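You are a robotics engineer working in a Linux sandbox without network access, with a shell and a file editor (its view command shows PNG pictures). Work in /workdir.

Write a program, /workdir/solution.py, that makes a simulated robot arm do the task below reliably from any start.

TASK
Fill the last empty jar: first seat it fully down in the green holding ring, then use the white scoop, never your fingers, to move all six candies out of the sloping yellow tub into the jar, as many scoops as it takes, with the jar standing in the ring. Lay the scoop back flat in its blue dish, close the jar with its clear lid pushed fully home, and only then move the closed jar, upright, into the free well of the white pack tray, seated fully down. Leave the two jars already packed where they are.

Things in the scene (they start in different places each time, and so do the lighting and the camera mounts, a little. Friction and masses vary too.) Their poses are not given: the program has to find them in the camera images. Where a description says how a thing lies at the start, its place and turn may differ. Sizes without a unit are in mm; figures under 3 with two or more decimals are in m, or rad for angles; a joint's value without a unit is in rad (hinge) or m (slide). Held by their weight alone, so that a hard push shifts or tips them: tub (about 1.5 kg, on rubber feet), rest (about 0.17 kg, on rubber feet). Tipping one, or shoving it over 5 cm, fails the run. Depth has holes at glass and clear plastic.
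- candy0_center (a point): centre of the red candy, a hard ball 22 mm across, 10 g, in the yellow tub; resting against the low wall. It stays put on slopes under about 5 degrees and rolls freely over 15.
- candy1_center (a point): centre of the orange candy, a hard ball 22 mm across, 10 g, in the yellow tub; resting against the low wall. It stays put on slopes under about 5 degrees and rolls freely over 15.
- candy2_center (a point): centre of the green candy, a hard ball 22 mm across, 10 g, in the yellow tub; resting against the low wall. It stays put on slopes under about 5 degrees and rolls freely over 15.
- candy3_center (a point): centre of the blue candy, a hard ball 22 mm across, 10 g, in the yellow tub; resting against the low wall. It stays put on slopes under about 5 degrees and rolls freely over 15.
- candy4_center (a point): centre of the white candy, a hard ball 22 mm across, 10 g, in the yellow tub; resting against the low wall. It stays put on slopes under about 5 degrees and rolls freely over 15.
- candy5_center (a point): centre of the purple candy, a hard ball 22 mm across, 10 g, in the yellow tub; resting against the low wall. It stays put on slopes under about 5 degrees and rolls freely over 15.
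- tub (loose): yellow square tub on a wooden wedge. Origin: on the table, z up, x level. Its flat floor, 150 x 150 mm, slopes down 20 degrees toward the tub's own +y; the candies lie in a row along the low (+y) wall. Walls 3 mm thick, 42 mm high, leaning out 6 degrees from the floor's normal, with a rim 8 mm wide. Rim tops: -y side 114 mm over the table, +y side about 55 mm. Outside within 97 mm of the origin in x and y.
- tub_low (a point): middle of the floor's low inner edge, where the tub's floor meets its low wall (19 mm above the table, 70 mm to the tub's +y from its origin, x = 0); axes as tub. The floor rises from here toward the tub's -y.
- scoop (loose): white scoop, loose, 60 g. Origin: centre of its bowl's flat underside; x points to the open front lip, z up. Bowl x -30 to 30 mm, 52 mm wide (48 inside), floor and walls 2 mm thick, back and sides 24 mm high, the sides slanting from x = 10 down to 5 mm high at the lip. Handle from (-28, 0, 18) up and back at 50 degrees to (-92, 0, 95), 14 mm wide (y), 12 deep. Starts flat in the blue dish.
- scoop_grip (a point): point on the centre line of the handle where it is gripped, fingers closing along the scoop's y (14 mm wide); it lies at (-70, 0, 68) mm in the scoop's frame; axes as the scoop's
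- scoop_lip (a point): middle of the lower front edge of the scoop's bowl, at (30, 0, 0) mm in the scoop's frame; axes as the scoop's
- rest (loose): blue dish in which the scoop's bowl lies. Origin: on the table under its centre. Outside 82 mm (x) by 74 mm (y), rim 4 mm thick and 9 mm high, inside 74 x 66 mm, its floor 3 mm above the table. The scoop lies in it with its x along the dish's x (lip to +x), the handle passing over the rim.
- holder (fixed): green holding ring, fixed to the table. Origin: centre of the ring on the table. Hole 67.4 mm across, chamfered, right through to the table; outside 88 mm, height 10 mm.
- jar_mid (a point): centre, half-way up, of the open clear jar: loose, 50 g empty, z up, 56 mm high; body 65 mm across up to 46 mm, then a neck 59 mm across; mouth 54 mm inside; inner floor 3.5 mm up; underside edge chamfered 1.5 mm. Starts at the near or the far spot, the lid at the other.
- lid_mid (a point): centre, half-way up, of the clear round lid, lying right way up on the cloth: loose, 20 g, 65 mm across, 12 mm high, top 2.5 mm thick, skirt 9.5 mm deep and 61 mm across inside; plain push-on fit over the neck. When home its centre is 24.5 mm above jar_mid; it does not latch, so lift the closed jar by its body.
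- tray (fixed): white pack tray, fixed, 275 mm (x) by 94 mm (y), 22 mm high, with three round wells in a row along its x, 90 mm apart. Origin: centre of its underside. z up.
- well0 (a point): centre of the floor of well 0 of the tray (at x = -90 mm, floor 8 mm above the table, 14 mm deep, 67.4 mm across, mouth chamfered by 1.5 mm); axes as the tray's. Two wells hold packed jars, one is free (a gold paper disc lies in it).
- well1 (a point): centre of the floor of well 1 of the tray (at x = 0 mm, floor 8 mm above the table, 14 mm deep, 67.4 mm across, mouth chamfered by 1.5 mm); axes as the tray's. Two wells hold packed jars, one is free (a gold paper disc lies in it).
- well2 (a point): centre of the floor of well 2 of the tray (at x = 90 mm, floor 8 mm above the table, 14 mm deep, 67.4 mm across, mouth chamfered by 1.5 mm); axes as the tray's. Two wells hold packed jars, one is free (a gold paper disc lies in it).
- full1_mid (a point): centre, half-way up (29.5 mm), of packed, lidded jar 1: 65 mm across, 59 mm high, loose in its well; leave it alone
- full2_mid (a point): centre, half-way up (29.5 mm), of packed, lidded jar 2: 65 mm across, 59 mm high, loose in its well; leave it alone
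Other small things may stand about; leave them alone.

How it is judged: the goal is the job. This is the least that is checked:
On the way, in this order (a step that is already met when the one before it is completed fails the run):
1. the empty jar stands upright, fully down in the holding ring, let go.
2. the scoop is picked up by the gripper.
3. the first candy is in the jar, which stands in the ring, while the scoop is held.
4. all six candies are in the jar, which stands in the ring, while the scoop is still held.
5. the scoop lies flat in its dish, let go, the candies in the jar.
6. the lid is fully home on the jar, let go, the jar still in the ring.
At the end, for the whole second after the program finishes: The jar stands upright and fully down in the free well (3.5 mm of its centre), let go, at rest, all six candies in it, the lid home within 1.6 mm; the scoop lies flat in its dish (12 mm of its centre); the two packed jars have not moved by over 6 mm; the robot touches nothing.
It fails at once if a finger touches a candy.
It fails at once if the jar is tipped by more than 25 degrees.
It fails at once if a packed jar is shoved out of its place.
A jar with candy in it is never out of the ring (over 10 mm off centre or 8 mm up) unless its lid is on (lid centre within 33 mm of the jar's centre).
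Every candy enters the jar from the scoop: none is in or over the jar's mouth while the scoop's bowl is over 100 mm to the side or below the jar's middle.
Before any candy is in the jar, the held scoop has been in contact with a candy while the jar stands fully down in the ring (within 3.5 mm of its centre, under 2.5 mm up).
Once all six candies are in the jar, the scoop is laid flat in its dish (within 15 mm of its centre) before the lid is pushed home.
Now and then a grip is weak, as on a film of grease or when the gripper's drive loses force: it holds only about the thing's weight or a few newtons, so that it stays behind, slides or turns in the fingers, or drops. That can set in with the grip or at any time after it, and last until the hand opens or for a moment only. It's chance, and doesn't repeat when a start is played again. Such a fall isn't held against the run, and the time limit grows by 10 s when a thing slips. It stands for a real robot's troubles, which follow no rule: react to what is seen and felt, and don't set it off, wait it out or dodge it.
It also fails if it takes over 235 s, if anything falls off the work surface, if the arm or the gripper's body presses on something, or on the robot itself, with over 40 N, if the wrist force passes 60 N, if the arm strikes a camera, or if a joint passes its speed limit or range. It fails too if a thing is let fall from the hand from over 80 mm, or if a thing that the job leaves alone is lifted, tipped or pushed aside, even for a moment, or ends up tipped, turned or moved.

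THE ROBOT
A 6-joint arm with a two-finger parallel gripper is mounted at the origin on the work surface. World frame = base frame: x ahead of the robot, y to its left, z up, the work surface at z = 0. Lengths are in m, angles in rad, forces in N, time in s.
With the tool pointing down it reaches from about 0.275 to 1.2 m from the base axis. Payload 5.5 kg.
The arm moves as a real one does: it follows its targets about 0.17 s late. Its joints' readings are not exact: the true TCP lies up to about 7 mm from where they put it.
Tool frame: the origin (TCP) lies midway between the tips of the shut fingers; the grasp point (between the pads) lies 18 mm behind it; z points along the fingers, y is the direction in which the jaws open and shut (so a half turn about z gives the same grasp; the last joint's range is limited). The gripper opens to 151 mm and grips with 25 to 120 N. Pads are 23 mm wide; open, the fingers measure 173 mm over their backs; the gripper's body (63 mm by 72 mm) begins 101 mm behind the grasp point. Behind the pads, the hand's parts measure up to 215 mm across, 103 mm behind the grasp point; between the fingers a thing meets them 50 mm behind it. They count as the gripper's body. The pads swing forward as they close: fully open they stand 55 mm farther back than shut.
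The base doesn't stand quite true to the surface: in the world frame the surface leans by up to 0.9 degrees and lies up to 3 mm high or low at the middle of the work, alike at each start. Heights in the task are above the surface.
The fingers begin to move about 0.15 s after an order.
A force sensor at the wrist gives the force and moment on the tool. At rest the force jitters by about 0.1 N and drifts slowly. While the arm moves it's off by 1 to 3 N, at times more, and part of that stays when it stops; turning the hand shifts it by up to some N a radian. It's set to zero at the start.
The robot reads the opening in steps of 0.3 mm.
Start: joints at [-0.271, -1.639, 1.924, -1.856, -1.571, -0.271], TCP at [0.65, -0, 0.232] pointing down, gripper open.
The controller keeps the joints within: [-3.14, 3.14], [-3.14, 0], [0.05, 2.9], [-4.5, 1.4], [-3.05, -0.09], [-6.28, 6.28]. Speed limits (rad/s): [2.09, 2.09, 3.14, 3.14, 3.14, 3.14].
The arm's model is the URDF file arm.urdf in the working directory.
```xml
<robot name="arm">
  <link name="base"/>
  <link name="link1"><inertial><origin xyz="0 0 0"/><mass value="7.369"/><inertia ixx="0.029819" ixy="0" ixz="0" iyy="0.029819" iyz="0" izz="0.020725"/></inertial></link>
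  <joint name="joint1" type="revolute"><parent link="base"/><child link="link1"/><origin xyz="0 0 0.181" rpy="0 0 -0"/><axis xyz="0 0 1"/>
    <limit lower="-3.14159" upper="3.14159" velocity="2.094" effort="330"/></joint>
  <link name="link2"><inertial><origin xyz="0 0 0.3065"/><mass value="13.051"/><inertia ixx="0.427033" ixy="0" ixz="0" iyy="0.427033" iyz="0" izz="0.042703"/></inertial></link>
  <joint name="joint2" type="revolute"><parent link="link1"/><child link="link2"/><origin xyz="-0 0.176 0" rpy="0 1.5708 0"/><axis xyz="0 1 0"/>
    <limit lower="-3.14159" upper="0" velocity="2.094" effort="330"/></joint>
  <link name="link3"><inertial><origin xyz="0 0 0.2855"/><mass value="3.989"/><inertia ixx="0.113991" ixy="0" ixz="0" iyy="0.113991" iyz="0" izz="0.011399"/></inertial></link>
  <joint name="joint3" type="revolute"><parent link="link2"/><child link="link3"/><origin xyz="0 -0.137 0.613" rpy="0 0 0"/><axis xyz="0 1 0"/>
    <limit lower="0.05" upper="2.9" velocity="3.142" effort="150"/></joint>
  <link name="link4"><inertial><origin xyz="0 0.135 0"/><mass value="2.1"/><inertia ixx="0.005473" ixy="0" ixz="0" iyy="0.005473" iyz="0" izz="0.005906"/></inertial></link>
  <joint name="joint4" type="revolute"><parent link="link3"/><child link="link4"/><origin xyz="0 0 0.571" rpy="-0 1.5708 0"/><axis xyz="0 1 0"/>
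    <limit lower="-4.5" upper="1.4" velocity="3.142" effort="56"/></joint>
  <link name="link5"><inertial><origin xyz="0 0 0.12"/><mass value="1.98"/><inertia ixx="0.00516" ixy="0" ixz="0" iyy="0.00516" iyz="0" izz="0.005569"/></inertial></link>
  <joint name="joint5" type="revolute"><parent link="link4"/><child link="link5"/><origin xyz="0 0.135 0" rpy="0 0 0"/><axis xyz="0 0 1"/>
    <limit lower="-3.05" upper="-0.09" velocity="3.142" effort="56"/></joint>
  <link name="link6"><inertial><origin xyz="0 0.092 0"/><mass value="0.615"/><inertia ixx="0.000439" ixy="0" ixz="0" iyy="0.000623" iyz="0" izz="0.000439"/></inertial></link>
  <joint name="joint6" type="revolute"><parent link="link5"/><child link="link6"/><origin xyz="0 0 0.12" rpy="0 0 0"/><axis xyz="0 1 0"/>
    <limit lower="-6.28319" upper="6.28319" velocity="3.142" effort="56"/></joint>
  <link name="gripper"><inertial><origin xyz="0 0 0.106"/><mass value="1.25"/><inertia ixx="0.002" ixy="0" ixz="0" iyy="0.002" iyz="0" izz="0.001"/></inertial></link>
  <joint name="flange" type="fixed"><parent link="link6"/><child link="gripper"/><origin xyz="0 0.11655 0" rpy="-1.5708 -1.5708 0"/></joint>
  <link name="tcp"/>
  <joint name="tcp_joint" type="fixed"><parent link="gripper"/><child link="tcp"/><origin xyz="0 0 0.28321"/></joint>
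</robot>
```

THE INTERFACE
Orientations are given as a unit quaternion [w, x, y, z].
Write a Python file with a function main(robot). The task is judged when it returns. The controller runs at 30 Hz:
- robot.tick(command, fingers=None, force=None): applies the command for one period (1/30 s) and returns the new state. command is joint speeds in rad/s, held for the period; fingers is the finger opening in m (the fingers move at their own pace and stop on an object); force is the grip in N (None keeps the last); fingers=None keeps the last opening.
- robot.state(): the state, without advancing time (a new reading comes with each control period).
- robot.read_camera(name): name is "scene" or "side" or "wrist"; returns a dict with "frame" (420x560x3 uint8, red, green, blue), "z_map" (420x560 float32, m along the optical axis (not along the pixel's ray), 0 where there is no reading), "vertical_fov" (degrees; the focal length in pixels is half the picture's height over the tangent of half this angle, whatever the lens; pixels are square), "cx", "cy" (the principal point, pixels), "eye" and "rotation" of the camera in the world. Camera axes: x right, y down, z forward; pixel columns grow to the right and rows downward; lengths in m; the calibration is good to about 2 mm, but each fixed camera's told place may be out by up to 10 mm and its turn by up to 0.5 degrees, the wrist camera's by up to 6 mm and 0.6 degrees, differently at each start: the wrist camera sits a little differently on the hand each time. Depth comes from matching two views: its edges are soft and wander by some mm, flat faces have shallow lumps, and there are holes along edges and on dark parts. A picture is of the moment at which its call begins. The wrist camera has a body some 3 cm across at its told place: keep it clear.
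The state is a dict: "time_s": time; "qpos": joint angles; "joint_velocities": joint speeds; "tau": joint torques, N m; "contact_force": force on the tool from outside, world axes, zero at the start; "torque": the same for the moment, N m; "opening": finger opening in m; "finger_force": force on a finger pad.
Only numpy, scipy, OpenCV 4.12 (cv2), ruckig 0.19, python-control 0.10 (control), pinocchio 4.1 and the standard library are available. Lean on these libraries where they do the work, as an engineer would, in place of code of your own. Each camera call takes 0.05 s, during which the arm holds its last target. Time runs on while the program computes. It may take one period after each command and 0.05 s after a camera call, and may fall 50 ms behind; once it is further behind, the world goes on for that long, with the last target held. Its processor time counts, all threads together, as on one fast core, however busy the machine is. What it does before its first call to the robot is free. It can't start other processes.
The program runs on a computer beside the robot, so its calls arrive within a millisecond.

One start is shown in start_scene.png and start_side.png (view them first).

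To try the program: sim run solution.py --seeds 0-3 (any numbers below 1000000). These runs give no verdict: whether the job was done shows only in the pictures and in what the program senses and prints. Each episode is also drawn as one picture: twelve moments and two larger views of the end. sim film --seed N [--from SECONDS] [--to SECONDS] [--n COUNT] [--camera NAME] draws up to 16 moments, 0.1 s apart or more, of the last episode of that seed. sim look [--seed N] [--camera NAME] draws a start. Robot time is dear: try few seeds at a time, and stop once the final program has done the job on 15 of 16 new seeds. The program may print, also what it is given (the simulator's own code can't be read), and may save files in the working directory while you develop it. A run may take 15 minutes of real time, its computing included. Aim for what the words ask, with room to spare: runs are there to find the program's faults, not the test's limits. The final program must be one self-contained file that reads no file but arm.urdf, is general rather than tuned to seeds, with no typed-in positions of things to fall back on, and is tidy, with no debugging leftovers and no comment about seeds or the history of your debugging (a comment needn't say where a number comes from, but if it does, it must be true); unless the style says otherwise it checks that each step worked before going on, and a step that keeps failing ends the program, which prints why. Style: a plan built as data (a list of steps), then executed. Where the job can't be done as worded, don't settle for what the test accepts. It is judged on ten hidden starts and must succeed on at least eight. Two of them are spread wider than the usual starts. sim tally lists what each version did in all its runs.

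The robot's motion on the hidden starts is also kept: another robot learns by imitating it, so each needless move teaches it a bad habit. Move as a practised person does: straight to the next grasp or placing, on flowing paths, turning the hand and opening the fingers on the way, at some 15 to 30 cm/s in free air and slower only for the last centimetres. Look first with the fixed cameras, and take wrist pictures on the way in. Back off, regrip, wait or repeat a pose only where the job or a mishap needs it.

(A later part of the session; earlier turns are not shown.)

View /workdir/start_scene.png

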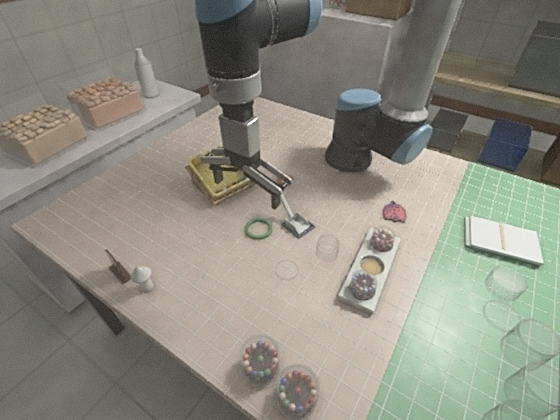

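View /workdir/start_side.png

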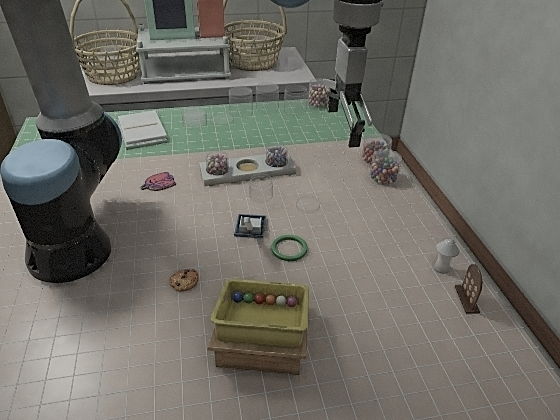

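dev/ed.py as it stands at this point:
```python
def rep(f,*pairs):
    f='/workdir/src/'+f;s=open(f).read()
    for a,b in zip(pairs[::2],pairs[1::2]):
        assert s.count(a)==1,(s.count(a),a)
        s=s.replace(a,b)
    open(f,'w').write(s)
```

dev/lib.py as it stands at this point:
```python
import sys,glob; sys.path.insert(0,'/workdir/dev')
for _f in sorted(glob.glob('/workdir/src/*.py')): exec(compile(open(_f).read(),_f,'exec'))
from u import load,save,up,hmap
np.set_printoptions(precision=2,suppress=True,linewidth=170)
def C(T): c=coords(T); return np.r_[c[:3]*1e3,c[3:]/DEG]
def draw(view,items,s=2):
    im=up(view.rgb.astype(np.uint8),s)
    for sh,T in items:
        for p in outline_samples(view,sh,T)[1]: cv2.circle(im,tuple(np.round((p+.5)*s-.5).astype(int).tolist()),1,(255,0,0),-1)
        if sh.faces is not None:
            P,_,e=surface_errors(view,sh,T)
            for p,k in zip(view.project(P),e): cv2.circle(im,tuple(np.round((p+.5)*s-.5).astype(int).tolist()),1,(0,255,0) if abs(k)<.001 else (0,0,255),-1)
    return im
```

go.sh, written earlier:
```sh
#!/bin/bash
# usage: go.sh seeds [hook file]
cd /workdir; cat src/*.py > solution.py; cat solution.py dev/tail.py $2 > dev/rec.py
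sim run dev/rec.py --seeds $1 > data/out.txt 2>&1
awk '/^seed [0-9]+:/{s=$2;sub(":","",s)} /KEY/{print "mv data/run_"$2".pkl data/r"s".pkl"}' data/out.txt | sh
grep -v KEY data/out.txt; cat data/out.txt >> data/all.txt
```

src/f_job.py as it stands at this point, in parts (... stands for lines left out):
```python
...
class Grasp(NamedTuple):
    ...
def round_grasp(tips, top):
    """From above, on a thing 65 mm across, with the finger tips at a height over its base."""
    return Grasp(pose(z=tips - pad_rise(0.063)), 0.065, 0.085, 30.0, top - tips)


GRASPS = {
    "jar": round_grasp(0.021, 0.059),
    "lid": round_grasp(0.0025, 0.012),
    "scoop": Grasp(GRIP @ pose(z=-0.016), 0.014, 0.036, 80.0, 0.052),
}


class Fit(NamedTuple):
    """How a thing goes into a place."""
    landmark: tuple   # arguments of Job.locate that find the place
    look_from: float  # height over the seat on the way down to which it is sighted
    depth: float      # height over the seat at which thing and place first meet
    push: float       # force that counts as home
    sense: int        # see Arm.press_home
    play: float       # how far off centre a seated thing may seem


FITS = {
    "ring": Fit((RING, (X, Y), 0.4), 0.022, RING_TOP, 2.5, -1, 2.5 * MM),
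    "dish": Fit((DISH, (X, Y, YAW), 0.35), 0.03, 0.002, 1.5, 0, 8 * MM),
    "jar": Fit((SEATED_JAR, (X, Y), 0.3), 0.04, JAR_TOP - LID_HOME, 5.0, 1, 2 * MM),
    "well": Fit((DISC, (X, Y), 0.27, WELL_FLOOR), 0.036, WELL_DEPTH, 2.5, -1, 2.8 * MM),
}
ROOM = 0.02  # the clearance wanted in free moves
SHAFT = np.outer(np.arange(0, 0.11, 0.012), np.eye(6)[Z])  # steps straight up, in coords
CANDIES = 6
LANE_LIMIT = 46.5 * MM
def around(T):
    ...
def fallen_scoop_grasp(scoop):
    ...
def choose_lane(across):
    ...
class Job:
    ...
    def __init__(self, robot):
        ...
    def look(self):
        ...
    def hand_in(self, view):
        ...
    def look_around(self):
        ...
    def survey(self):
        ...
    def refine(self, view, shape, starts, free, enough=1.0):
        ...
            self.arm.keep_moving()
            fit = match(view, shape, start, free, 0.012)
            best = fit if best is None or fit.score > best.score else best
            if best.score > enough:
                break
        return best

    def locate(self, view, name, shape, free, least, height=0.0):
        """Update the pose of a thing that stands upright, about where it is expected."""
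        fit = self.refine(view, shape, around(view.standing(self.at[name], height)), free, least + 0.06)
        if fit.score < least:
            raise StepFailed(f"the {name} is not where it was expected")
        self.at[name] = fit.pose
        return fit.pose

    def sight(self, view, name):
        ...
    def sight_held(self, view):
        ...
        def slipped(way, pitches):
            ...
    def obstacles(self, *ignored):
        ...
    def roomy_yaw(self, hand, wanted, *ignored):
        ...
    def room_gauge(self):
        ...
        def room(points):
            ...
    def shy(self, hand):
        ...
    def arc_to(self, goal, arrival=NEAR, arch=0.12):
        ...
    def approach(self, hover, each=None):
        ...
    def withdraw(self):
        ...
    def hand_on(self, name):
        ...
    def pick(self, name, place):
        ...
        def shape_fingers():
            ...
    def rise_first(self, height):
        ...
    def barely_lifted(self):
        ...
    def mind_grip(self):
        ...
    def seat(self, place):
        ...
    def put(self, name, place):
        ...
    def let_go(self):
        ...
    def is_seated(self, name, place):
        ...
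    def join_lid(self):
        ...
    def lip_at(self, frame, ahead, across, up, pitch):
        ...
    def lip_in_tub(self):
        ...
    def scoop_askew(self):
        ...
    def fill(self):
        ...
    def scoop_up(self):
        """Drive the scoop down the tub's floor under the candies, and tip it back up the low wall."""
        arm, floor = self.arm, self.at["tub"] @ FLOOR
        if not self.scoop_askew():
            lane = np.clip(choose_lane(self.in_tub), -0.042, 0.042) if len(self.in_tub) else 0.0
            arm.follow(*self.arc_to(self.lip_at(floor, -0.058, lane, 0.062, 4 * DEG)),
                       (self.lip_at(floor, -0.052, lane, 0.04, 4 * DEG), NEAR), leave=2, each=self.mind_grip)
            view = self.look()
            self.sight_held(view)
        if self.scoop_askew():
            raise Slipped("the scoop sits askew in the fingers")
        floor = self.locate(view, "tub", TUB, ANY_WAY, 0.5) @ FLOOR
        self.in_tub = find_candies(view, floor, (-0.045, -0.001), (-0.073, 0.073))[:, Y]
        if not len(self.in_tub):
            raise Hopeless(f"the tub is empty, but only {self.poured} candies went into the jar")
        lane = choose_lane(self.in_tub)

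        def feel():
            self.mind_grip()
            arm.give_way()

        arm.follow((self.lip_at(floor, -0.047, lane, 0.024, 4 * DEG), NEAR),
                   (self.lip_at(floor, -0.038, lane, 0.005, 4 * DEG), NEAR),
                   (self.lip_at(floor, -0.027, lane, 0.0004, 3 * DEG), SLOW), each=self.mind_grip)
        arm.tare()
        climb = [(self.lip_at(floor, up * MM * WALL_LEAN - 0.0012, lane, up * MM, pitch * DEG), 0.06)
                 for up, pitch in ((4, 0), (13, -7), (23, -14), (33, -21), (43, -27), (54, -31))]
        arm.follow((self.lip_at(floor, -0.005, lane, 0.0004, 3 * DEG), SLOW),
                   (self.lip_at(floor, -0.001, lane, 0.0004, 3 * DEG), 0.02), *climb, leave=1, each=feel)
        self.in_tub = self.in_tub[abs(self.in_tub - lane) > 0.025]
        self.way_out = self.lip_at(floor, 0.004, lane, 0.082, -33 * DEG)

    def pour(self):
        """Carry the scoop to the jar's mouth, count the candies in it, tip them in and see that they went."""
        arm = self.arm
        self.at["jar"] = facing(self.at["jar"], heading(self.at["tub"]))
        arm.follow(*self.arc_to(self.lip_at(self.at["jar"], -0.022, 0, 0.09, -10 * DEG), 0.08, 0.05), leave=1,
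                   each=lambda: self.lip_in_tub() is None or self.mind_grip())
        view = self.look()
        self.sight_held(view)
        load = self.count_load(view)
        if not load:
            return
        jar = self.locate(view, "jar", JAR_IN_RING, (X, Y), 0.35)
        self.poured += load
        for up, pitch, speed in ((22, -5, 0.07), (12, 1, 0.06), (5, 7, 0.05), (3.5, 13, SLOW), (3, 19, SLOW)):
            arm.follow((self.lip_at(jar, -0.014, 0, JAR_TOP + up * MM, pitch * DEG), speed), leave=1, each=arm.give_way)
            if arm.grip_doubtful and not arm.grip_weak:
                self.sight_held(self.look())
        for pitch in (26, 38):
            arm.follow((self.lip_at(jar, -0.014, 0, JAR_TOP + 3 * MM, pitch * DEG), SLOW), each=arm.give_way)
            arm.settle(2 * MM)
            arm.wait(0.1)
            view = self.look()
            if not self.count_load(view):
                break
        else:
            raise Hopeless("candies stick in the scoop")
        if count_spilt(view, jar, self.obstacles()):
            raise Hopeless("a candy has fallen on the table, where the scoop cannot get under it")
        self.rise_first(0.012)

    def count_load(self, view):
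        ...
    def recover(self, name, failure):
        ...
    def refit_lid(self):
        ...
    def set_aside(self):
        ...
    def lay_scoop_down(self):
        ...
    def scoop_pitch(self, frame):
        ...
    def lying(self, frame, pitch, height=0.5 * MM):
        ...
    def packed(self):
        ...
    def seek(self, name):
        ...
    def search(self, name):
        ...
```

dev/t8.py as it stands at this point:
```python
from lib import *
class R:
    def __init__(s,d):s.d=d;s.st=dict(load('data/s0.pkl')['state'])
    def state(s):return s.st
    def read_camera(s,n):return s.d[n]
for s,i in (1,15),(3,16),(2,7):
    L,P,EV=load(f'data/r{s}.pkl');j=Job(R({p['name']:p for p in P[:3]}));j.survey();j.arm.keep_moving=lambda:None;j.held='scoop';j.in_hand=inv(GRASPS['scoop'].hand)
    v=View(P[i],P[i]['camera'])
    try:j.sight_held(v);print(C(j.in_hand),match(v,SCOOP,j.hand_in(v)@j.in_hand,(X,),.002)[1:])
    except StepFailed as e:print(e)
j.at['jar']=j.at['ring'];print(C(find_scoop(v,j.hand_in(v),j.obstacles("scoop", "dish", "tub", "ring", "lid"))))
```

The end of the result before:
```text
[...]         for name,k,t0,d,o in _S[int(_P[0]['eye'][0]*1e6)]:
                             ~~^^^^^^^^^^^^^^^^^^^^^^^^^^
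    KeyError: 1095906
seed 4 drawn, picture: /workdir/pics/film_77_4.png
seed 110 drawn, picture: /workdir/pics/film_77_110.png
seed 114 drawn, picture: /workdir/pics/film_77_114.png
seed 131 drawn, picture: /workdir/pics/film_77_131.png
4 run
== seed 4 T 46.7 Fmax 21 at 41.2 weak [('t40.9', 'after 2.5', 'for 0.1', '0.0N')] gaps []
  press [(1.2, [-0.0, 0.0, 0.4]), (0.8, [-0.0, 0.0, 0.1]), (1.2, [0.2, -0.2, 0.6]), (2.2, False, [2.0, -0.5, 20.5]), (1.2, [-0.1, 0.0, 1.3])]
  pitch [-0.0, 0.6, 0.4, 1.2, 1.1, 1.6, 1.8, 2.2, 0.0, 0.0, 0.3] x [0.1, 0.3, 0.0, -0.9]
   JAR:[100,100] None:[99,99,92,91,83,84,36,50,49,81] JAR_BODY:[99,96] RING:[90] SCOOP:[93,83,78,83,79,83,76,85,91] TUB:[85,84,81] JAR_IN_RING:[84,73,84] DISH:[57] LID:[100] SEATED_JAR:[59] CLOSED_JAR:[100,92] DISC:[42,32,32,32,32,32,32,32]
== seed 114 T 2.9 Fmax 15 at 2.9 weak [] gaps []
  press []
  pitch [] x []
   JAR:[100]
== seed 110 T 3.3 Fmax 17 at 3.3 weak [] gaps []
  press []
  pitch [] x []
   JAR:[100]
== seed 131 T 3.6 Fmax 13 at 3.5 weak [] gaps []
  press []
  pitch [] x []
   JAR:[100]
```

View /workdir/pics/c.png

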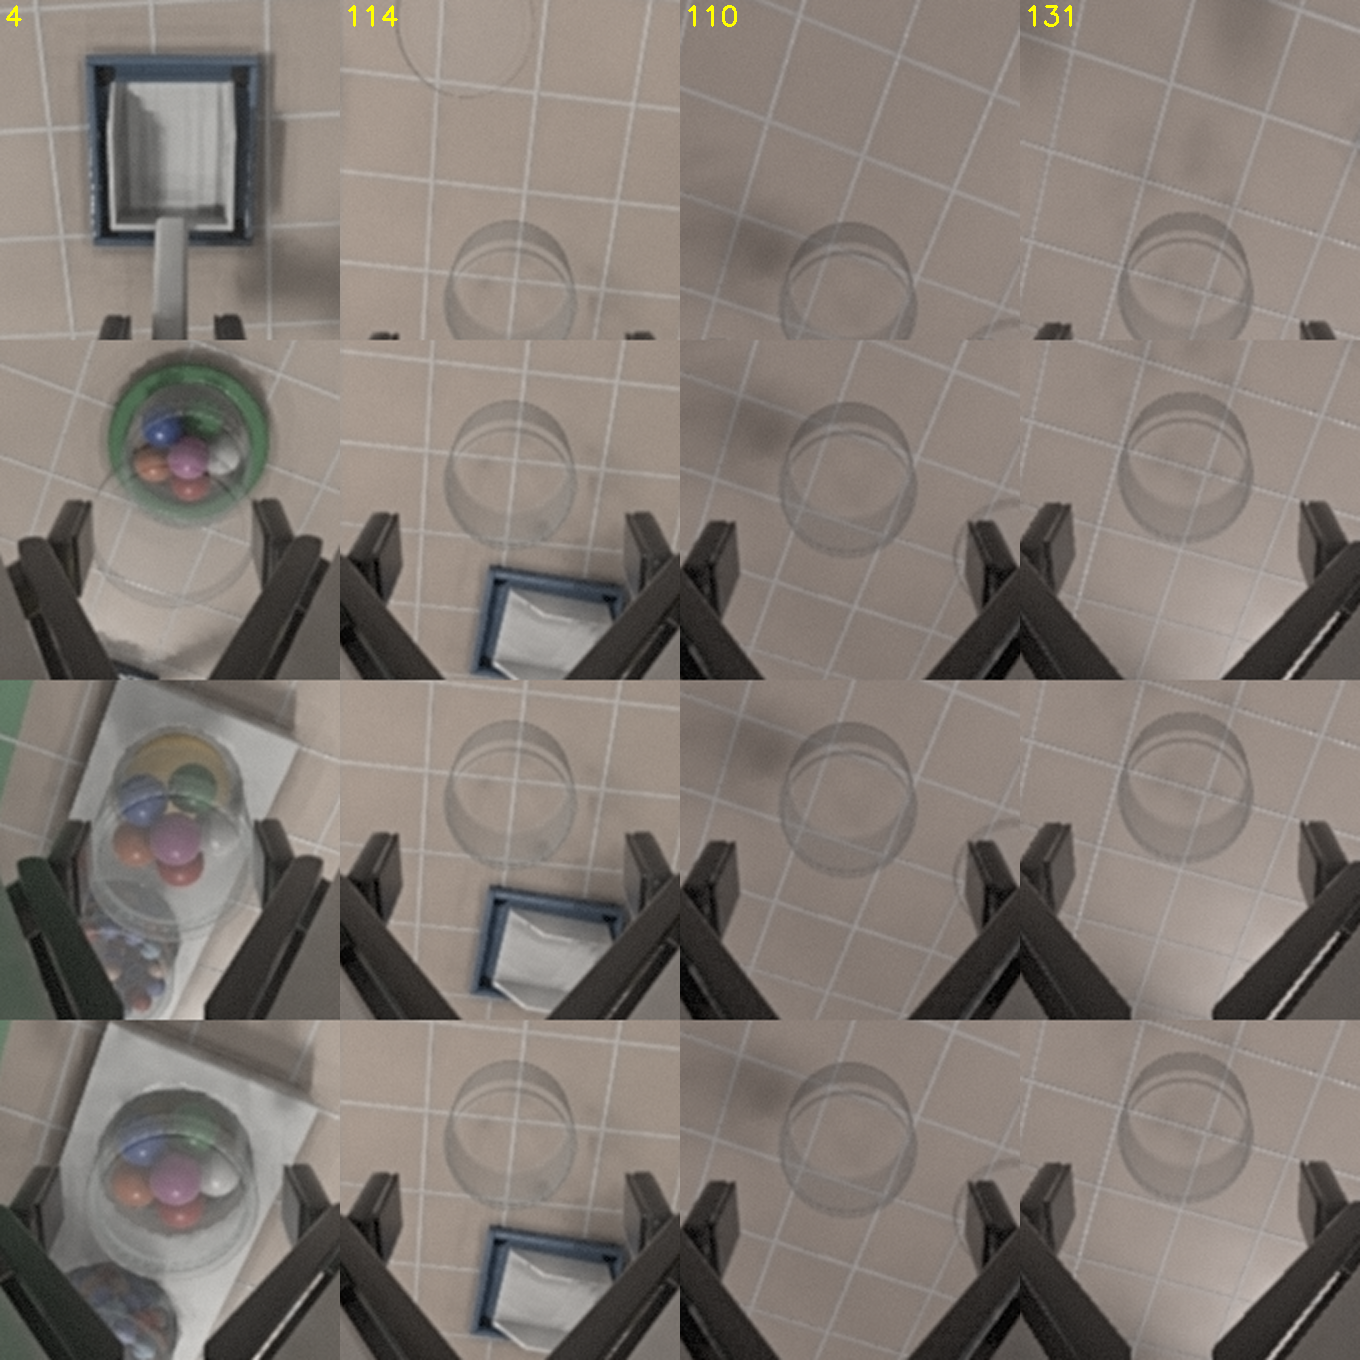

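```bash
cd /workdir/dev && python3 - <<'E'
from ed import rep
rep('f_job.py','''    def locate(self, view, name, shape, free, least, height=0.0):
        """Update the pose of a thing that stands upright, about where it is expected."""
        fit = self.refine(view, shape, around(view.standing(self.at[name], height)), free, least + 0.06)
        if fit.score < least:''','''    def locate(self, view, name, shape, free, enough, height=0.0):
        """Update the pose of a partly hidden thing that stands upright, about where it is expected."""
        fit = self.refine(view, shape, around(view.standing(self.at[name], height)), free, enough)
        if fit.score < 0.7 * enough:''',
'(RING, (X, Y), 0.4)','(RING, (X, Y), 0.5)','(DISH, (X, Y, YAW), 0.35)','(DISH, (X, Y, YAW), 0.42)','(SEATED_JAR, (X, Y), 0.3)','(SEATED_JAR, (X, Y), 0.38)','(DISC, (X, Y), 0.27, WELL_FLOOR)','(DISC, (X, Y), 0.32, WELL_FLOOR)',
'TUB, ANY_WAY, 0.5)','TUB, ANY_WAY, 0.6)','JAR_IN_RING, (X, Y), 0.35)','JAR_IN_RING, (X, Y), 0.45)')
E
sed -i 's/in _S\[int(_P\[0\]\[.eye.\]\[0\]\*1e6)\]/in _S.get(int(_P[0]["eye"][0]*1e6),())/' mkhook.py; grep -n "_S" mkhook.py
cd ..; dev/go.sh 114,110,131; python3 dev/sum.py 114 110 131;  python3 dev/rep.py 116 | grep TUB
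```

View /workdir/pics/c.png

```text
4:open('/workdir/dev/hook.py','w').write('_S=%r\n'%{K[k]:v for k,v in S.items()}+'''
11:    for name,k,t0,d,o in _S.get(int(_P[0]["eye"][0]*1e6),()):
seed 114: ran (44.66 s, 0.51 s of it while the program computed)
  peaks (forces smoothed over 0.04 s; joint_speed as a share of its limit): {'wrist_N': 7.74, 'joint_speed': 0.43}
  printed:
    The jar is filled, closed and packed.
seed 110: ran (45.85 s, 0.57 s of it while the program computed)
  peaks (forces smoothed over 0.04 s; joint_speed as a share of its limit): {'wrist_N': 8.2, 'joint_speed': 0.44}
  printed:
    The jar is filled, closed and packed.
seed 131: ran (44.05 s, 0.23 s of it while the program computed)
  peaks (forces smoothed over 0.04 s; joint_speed as a share of its limit): {'wrist_N': 7.86, 'joint_speed': 0.31}
  printed:
    The jar is filled, closed and packed.
seed 110 drawn, picture: /workdir/pics/film_80_110.png
seed 114 drawn, picture: /workdir/pics/film_80_114.png
seed 131 drawn, picture: /workdir/pics/film_80_131.png
3 run
== seed 114 T 43.4 Fmax 18 at 38.1 weak [] gaps []
  press [(1.2, [-0.0, 0.0, 0.6]), (1.0, [-0.0, 0.0, -0.7]), (1.3, [0.1, -0.1, 0.1]), (1.3, [-0.0, 0.0, 0.5])]
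  pitch [-0.0, 0.6, 0.7, 1.4, 1.4, 2.2, 2.2, 2.7, 0.0, 0.0] x [-0.4, 0.4, -0.1]
   JAR:[100,99] None:[96,99,88,88,97,98] JAR_BODY:[99,100] RING:[92] SCOOP:[94,91,82,92,82,91,84,88,94] TUB:[84,85,83] JAR_IN_RING:[100,88,100] DISH:[61] LID:[100] SEATED_JAR:[44] CLOSED_JAR:[100,100] DISC:[44]
== seed 110 T 44.5 Fmax 19 at 39.4 weak [] gaps []
  press [(1.3, [0.0, 0.0, 0.3]), (0.9, [-0.0, 0.0, -0.1]), (2.4, [0.2, -0.2, -2.2]), (1.4, [-0.1, 0.0, 0.3])]
  pitch [-0.0, 0.5, 0.5, 1.4, 1.1, 2.0, 1.8, 2.4, -0.0, 0.0] x [0.1, -0.1, -0.4]
   JAR:[100,100] None:[99,99,84,84,83,82] JAR_BODY:[100,100] RING:[94] SCOOP:[90,82,77,83,80,79,75,74,82] TUB:[84,84,84] JAR_IN_RING:[100,100,84] DISH:[55] LID:[100] SEATED_JAR:[37,37,37,24,23,32,11] CLOSED_JAR:[100,84] DISC:[51]
== seed 131 T 42.8 Fmax 17 at 37.8 weak [] gaps []
  press [(1.2, [-0.0, 0.1, 0.6]), (0.9, [-0.0, -0.0, -0.4]), (1.3, [0.2, -0.2, 0.3]), (1.4, [-0.1, 0.0, 0.3])]
  pitch [0.0, -0.1, -0.1, 0.7, 0.4, 1.0, 1.0, 1.6, 0.0, -0.0] x [0.2, 0.2, -0.1]
   JAR:[100,100] None:[99,100,91,90,85,84] JAR_BODY:[100,100] RING:[92] SCOOP:[78,83,74,83,74,83,75,82,87] TUB:[81,80,80] JAR_IN_RING:[77,69,100] DISH:[69] LID:[99] SEATED_JAR:[52] CLOSED_JAR:[100,85] DISC:[43]
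11.28     pic7 TUB [ 545.3 -161.2    4.   108.4   -0.2   -0.4] d[-4.4 -1.4  0.7] 0.96 0.72
17.83     pic10 TUB [ 544.5 -159.2    3.7  108.2   -0.2   -0.2] d[-0.7  2.   0.2] 0.67 0.51
24.42     pic13 TUB [ 543.7 -160.3    3.8  108.1   -0.2   -0. ] d[-0.8 -1.1  0.7] 0.67 0.78
```

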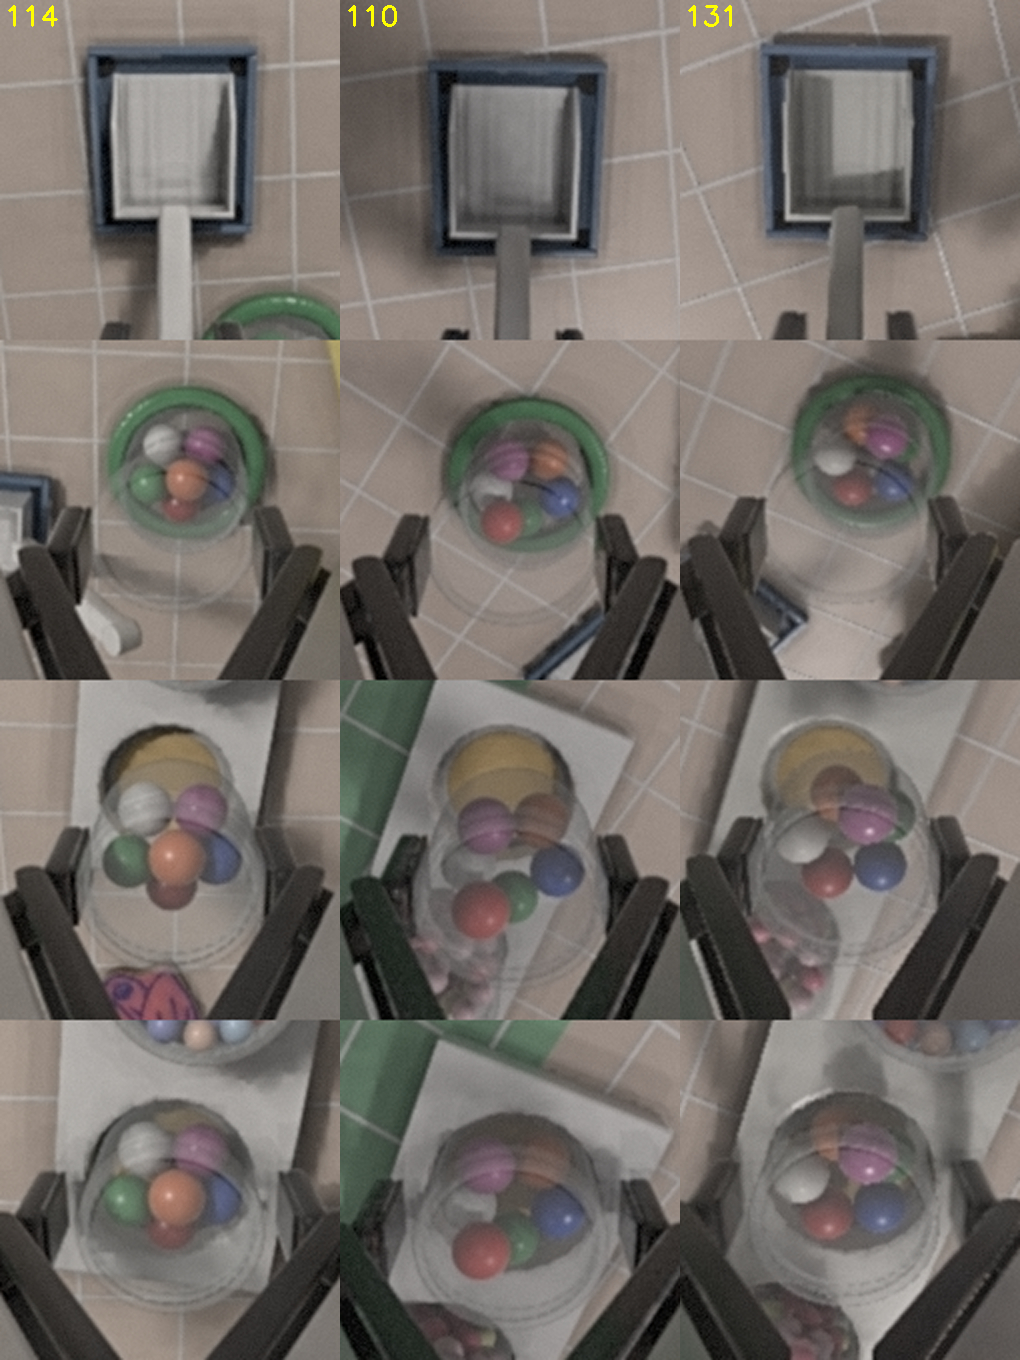

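```bash
cd /workdir; python3 dev/rep.py 110 33 41 | cut -c1-160; python3 dev/rep.py 110 | grep -E "RING|JAR "
```

View /workdir/pics/a.png

View /workdir/pics/film_80_114.png

```text
33.17     pic18 LID [562.3  73.1   2.8  56.9  -1.   -0.3] d[0.5 1.6 0. ] 1.00 1.00
33.78 grasp []
34.18 put ['lid', 'jar']
35.25     pic19 SEATED_JAR [509.  -26.4   0.8  32.   -0.9   0.2] d[ -7.7 -15.6  -0.3] 0.37 0.37
35.25     pic19 None [512.  -18.7 105.1  34.1  -1.1   0.5] d[-0.1 -0.1 -0. ] 0.84 0.84
35.33   in_hand [-0.1, 0.0, 4.3, 0.0, -0.0, 0.0]
35.77 press_home []
38.13   pressed True [0.2, -0.2, -2.2] [-0.4, 0.7, 4.9]
38.13 let_go []
38.43 pick ['jar', 'well']
38.43     pic20 CLOSED_JAR [508.9 -27.    1.2  32.   -0.9   0.2] d[-0.3 -0.4 -0. ] 1.00 1.00
39.02 grasp []
39.38 put ['jar', 'well']
gaps []
1.95     pic3 JAR [582.2 177.3   4.1  20.2  -0.8   0.4] d[0.3 2.3 0. ] 1.00 1.00
4.53     pic4 RING [508.9 -28.6   1.2  50.5  -0.7  -0.1] d[0.4 0.5 0. ] 0.94 0.94
6.38     pic5 JAR [509.3 -28.9   1.2  50.5  -0.7  -0.1] d[ 0.4 -0.3  0. ] 1.00 1.00
14.3     pic8 JAR_IN_RING [509.  -28.4  -0.1 123.    0.1  -0.8] d[-0.3  0.4 -0. ] 1.00 1.00
20.32     pic11 JAR_IN_RING [507.6 -26.8   0.2 123.1  -0.   -0.7] d[-1.4  1.7 -0. ] 1.00 1.00
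26.3     pic14 JAR_IN_RING [507.6 -26.4   0.4 123.   -0.1  -0.7] d[0.1 0.4 0. ] 0.84 0.84
35.25     pic19 SEATED_JAR [509.  -26.4   0.8  32.   -0.9   0.2] d[ -7.7 -15.6  -0.3] 0.37 0.37
38.43     pic20 CLOSED_JAR [508.9 -27.    1.2  32.   -0.9   0.2] d[-0.3 -0.4 -0. ] 1.00 1.00
43.6     pic22 CLOSED_JAR [561.8 403.5  15.1  32.   -1.3   0.4] d[ 0.5 -0.2  0. ] 0.84 0.84
```

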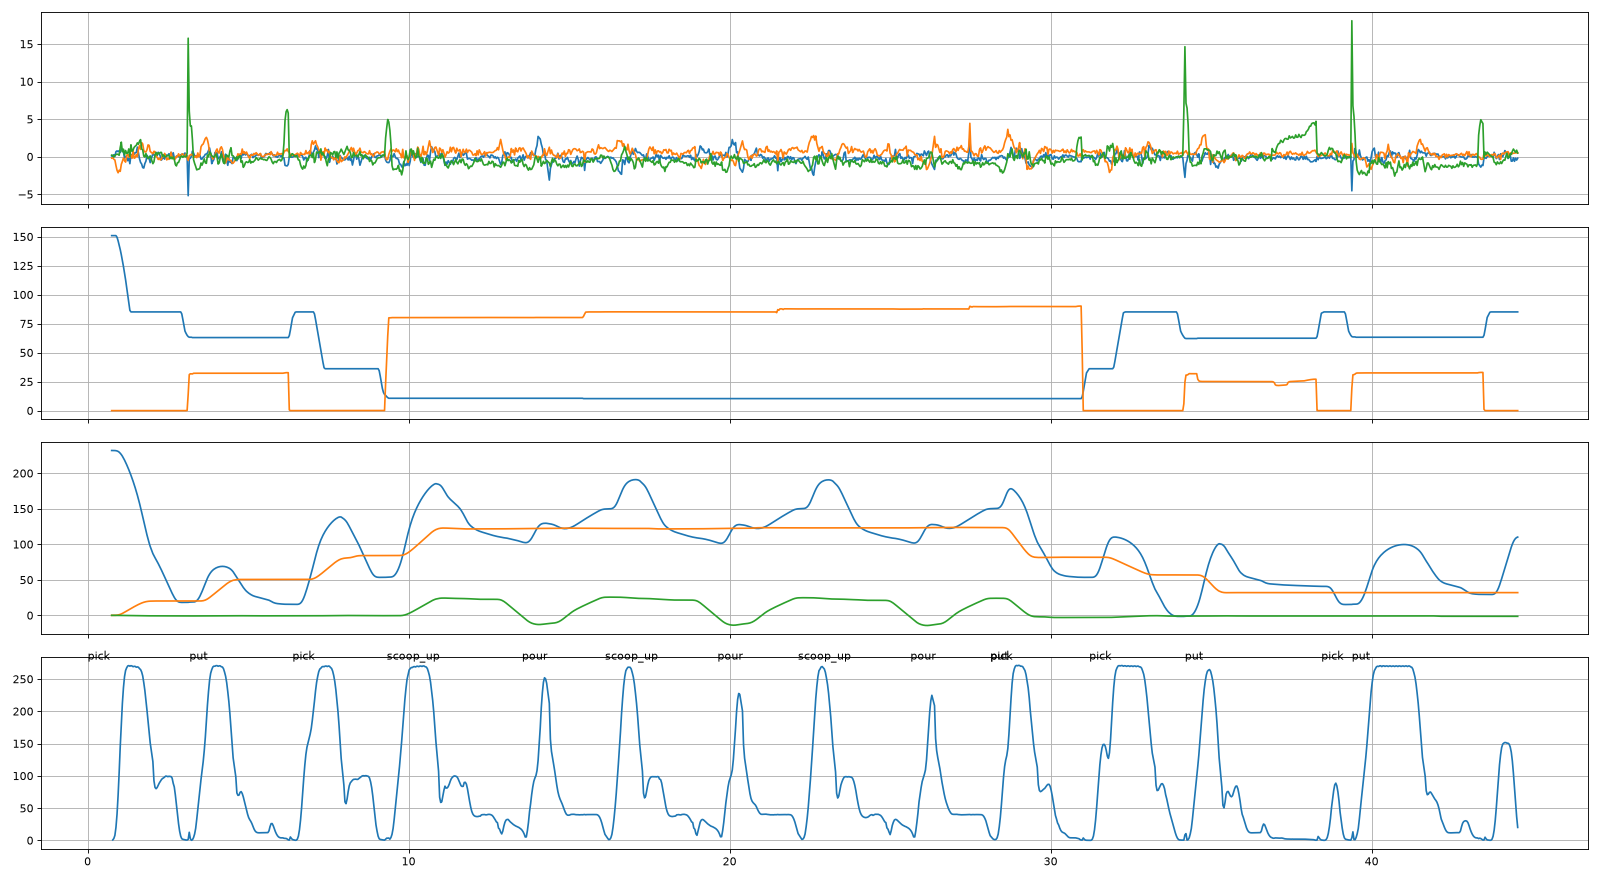

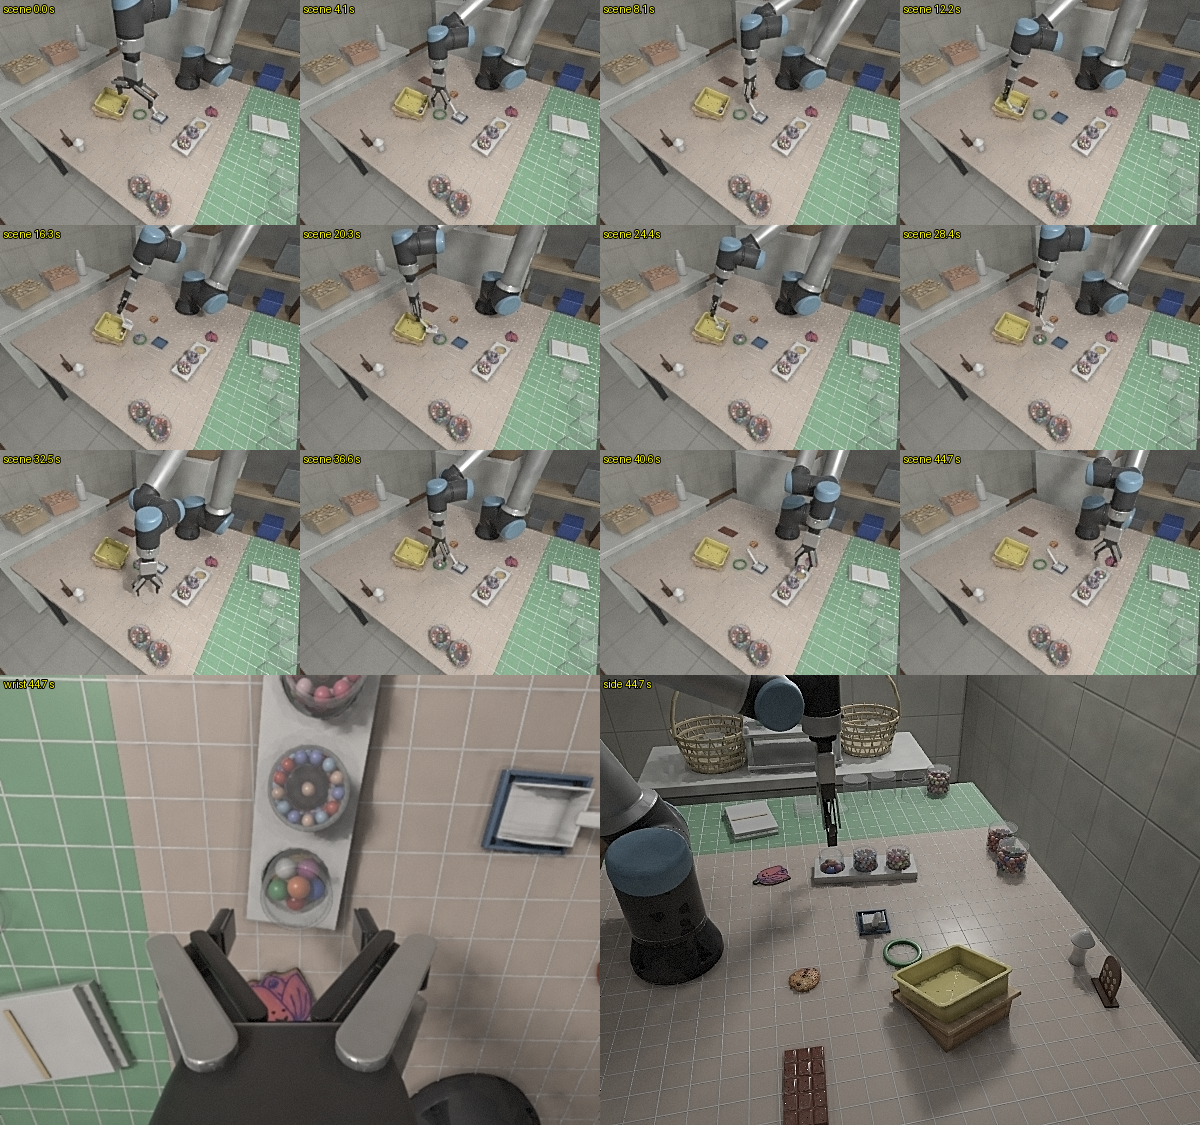

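```bash
cd /workdir; cat > dev/t21.py <<'E'
from lib import *
import glob, matplotlib; matplotlib.use('Agg'); import matplotlib.pyplot as plt
fs=[f'data/r{s}.pkl' for s in sys.argv[1:]] or sorted(glob.glob('data/r[0-9]*.pkl'))
fig,ax=plt.subplots(len(fs),1,figsize=(18,1.1*len(fs)+1),sharex=True,squeeze=False)
for a,f in zip(ax[:,0],fs):
    L,P,EV=load(f);t=[l['time_s'] for l in L]
    a.plot(t,[l['finger_force'] for l in L],t,[np.linalg.norm(l['contact_force'])*3 for l in L],lw=.8);a.set_ylabel(f[6:-4]);a.set_ylim(0,100);a.set_xlim(0,70);a.grid()
plt.tight_layout();plt.savefig('pics/a.png',dpi=80)
E
python3 dev/t21.py; sim tally | tail -30
```

View /workdir/pics/a.png

```text
versions 1-2: 7 runs
version 3, dev/rec.py: 1 runs, on seeds 1; peak wrist force 63 N, highest fall 0 mm, largest shift of a thing to be left alone 7 mm
version 4, dev/rec.py: 5 runs, on seeds 0-4; peak wrist force 66 N, highest fall 26 mm, largest shift of a thing to be left alone 0 mm
version 5, dev/rec.py: 4 runs, on seeds 0,3-5; peak wrist force 40 N, highest fall 28 mm, largest shift of a thing to be left alone 0 mm
version 6, dev/rec.py: 3 runs, on seeds 1-3; peak wrist force 8 N, highest fall 43 mm, largest shift of a thing to be left alone 0 mm
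version 7, dev/rec.py: 4 runs, on seeds 0-3; peak wrist force 61 N, highest fall 49 mm, largest shift of a thing to be left alone 5 mm
version 8, dev/rec.py: 3 runs, on seeds 0,2-3; peak wrist force 49 N, highest fall 49 mm, largest shift of a thing to be left alone 0 mm
version 9, dev/rec.py: 2 runs, on seeds 3-4; peak wrist force 30 N, highest fall 32 mm, largest shift of a thing to be left alone 0 mm
version 10, dev/rec.py: 4 runs, on seeds 10-13; peak wrist force 8 N, highest fall 23 mm, largest shift of a thing to be left alone 0 mm
version 11, dev/cap.py: 36 runs, on seeds 100-135; peak wrist force 0 N, highest fall 0 mm, largest shift of a thing to be left alone 0 mm
version 12, dev/rec.py: 4 runs, on seeds 104,116-117,130; peak wrist force 10 N, highest fall 25 mm, largest shift of a thing to be left alone 0 mm
version 13, dev/rec.py: 4 runs, on seeds 4,110,114,131; peak wrist force 19 N, highest fall 19 mm, largest shift of a thing to be left alone 0 mm
version 14, dev/rec.py: 3 runs, on seeds 110,114,131; peak wrist force 8 N, highest fall 24 mm, largest shift of a thing to be left alone 0 mm
The program as it stands hasn't run.
```

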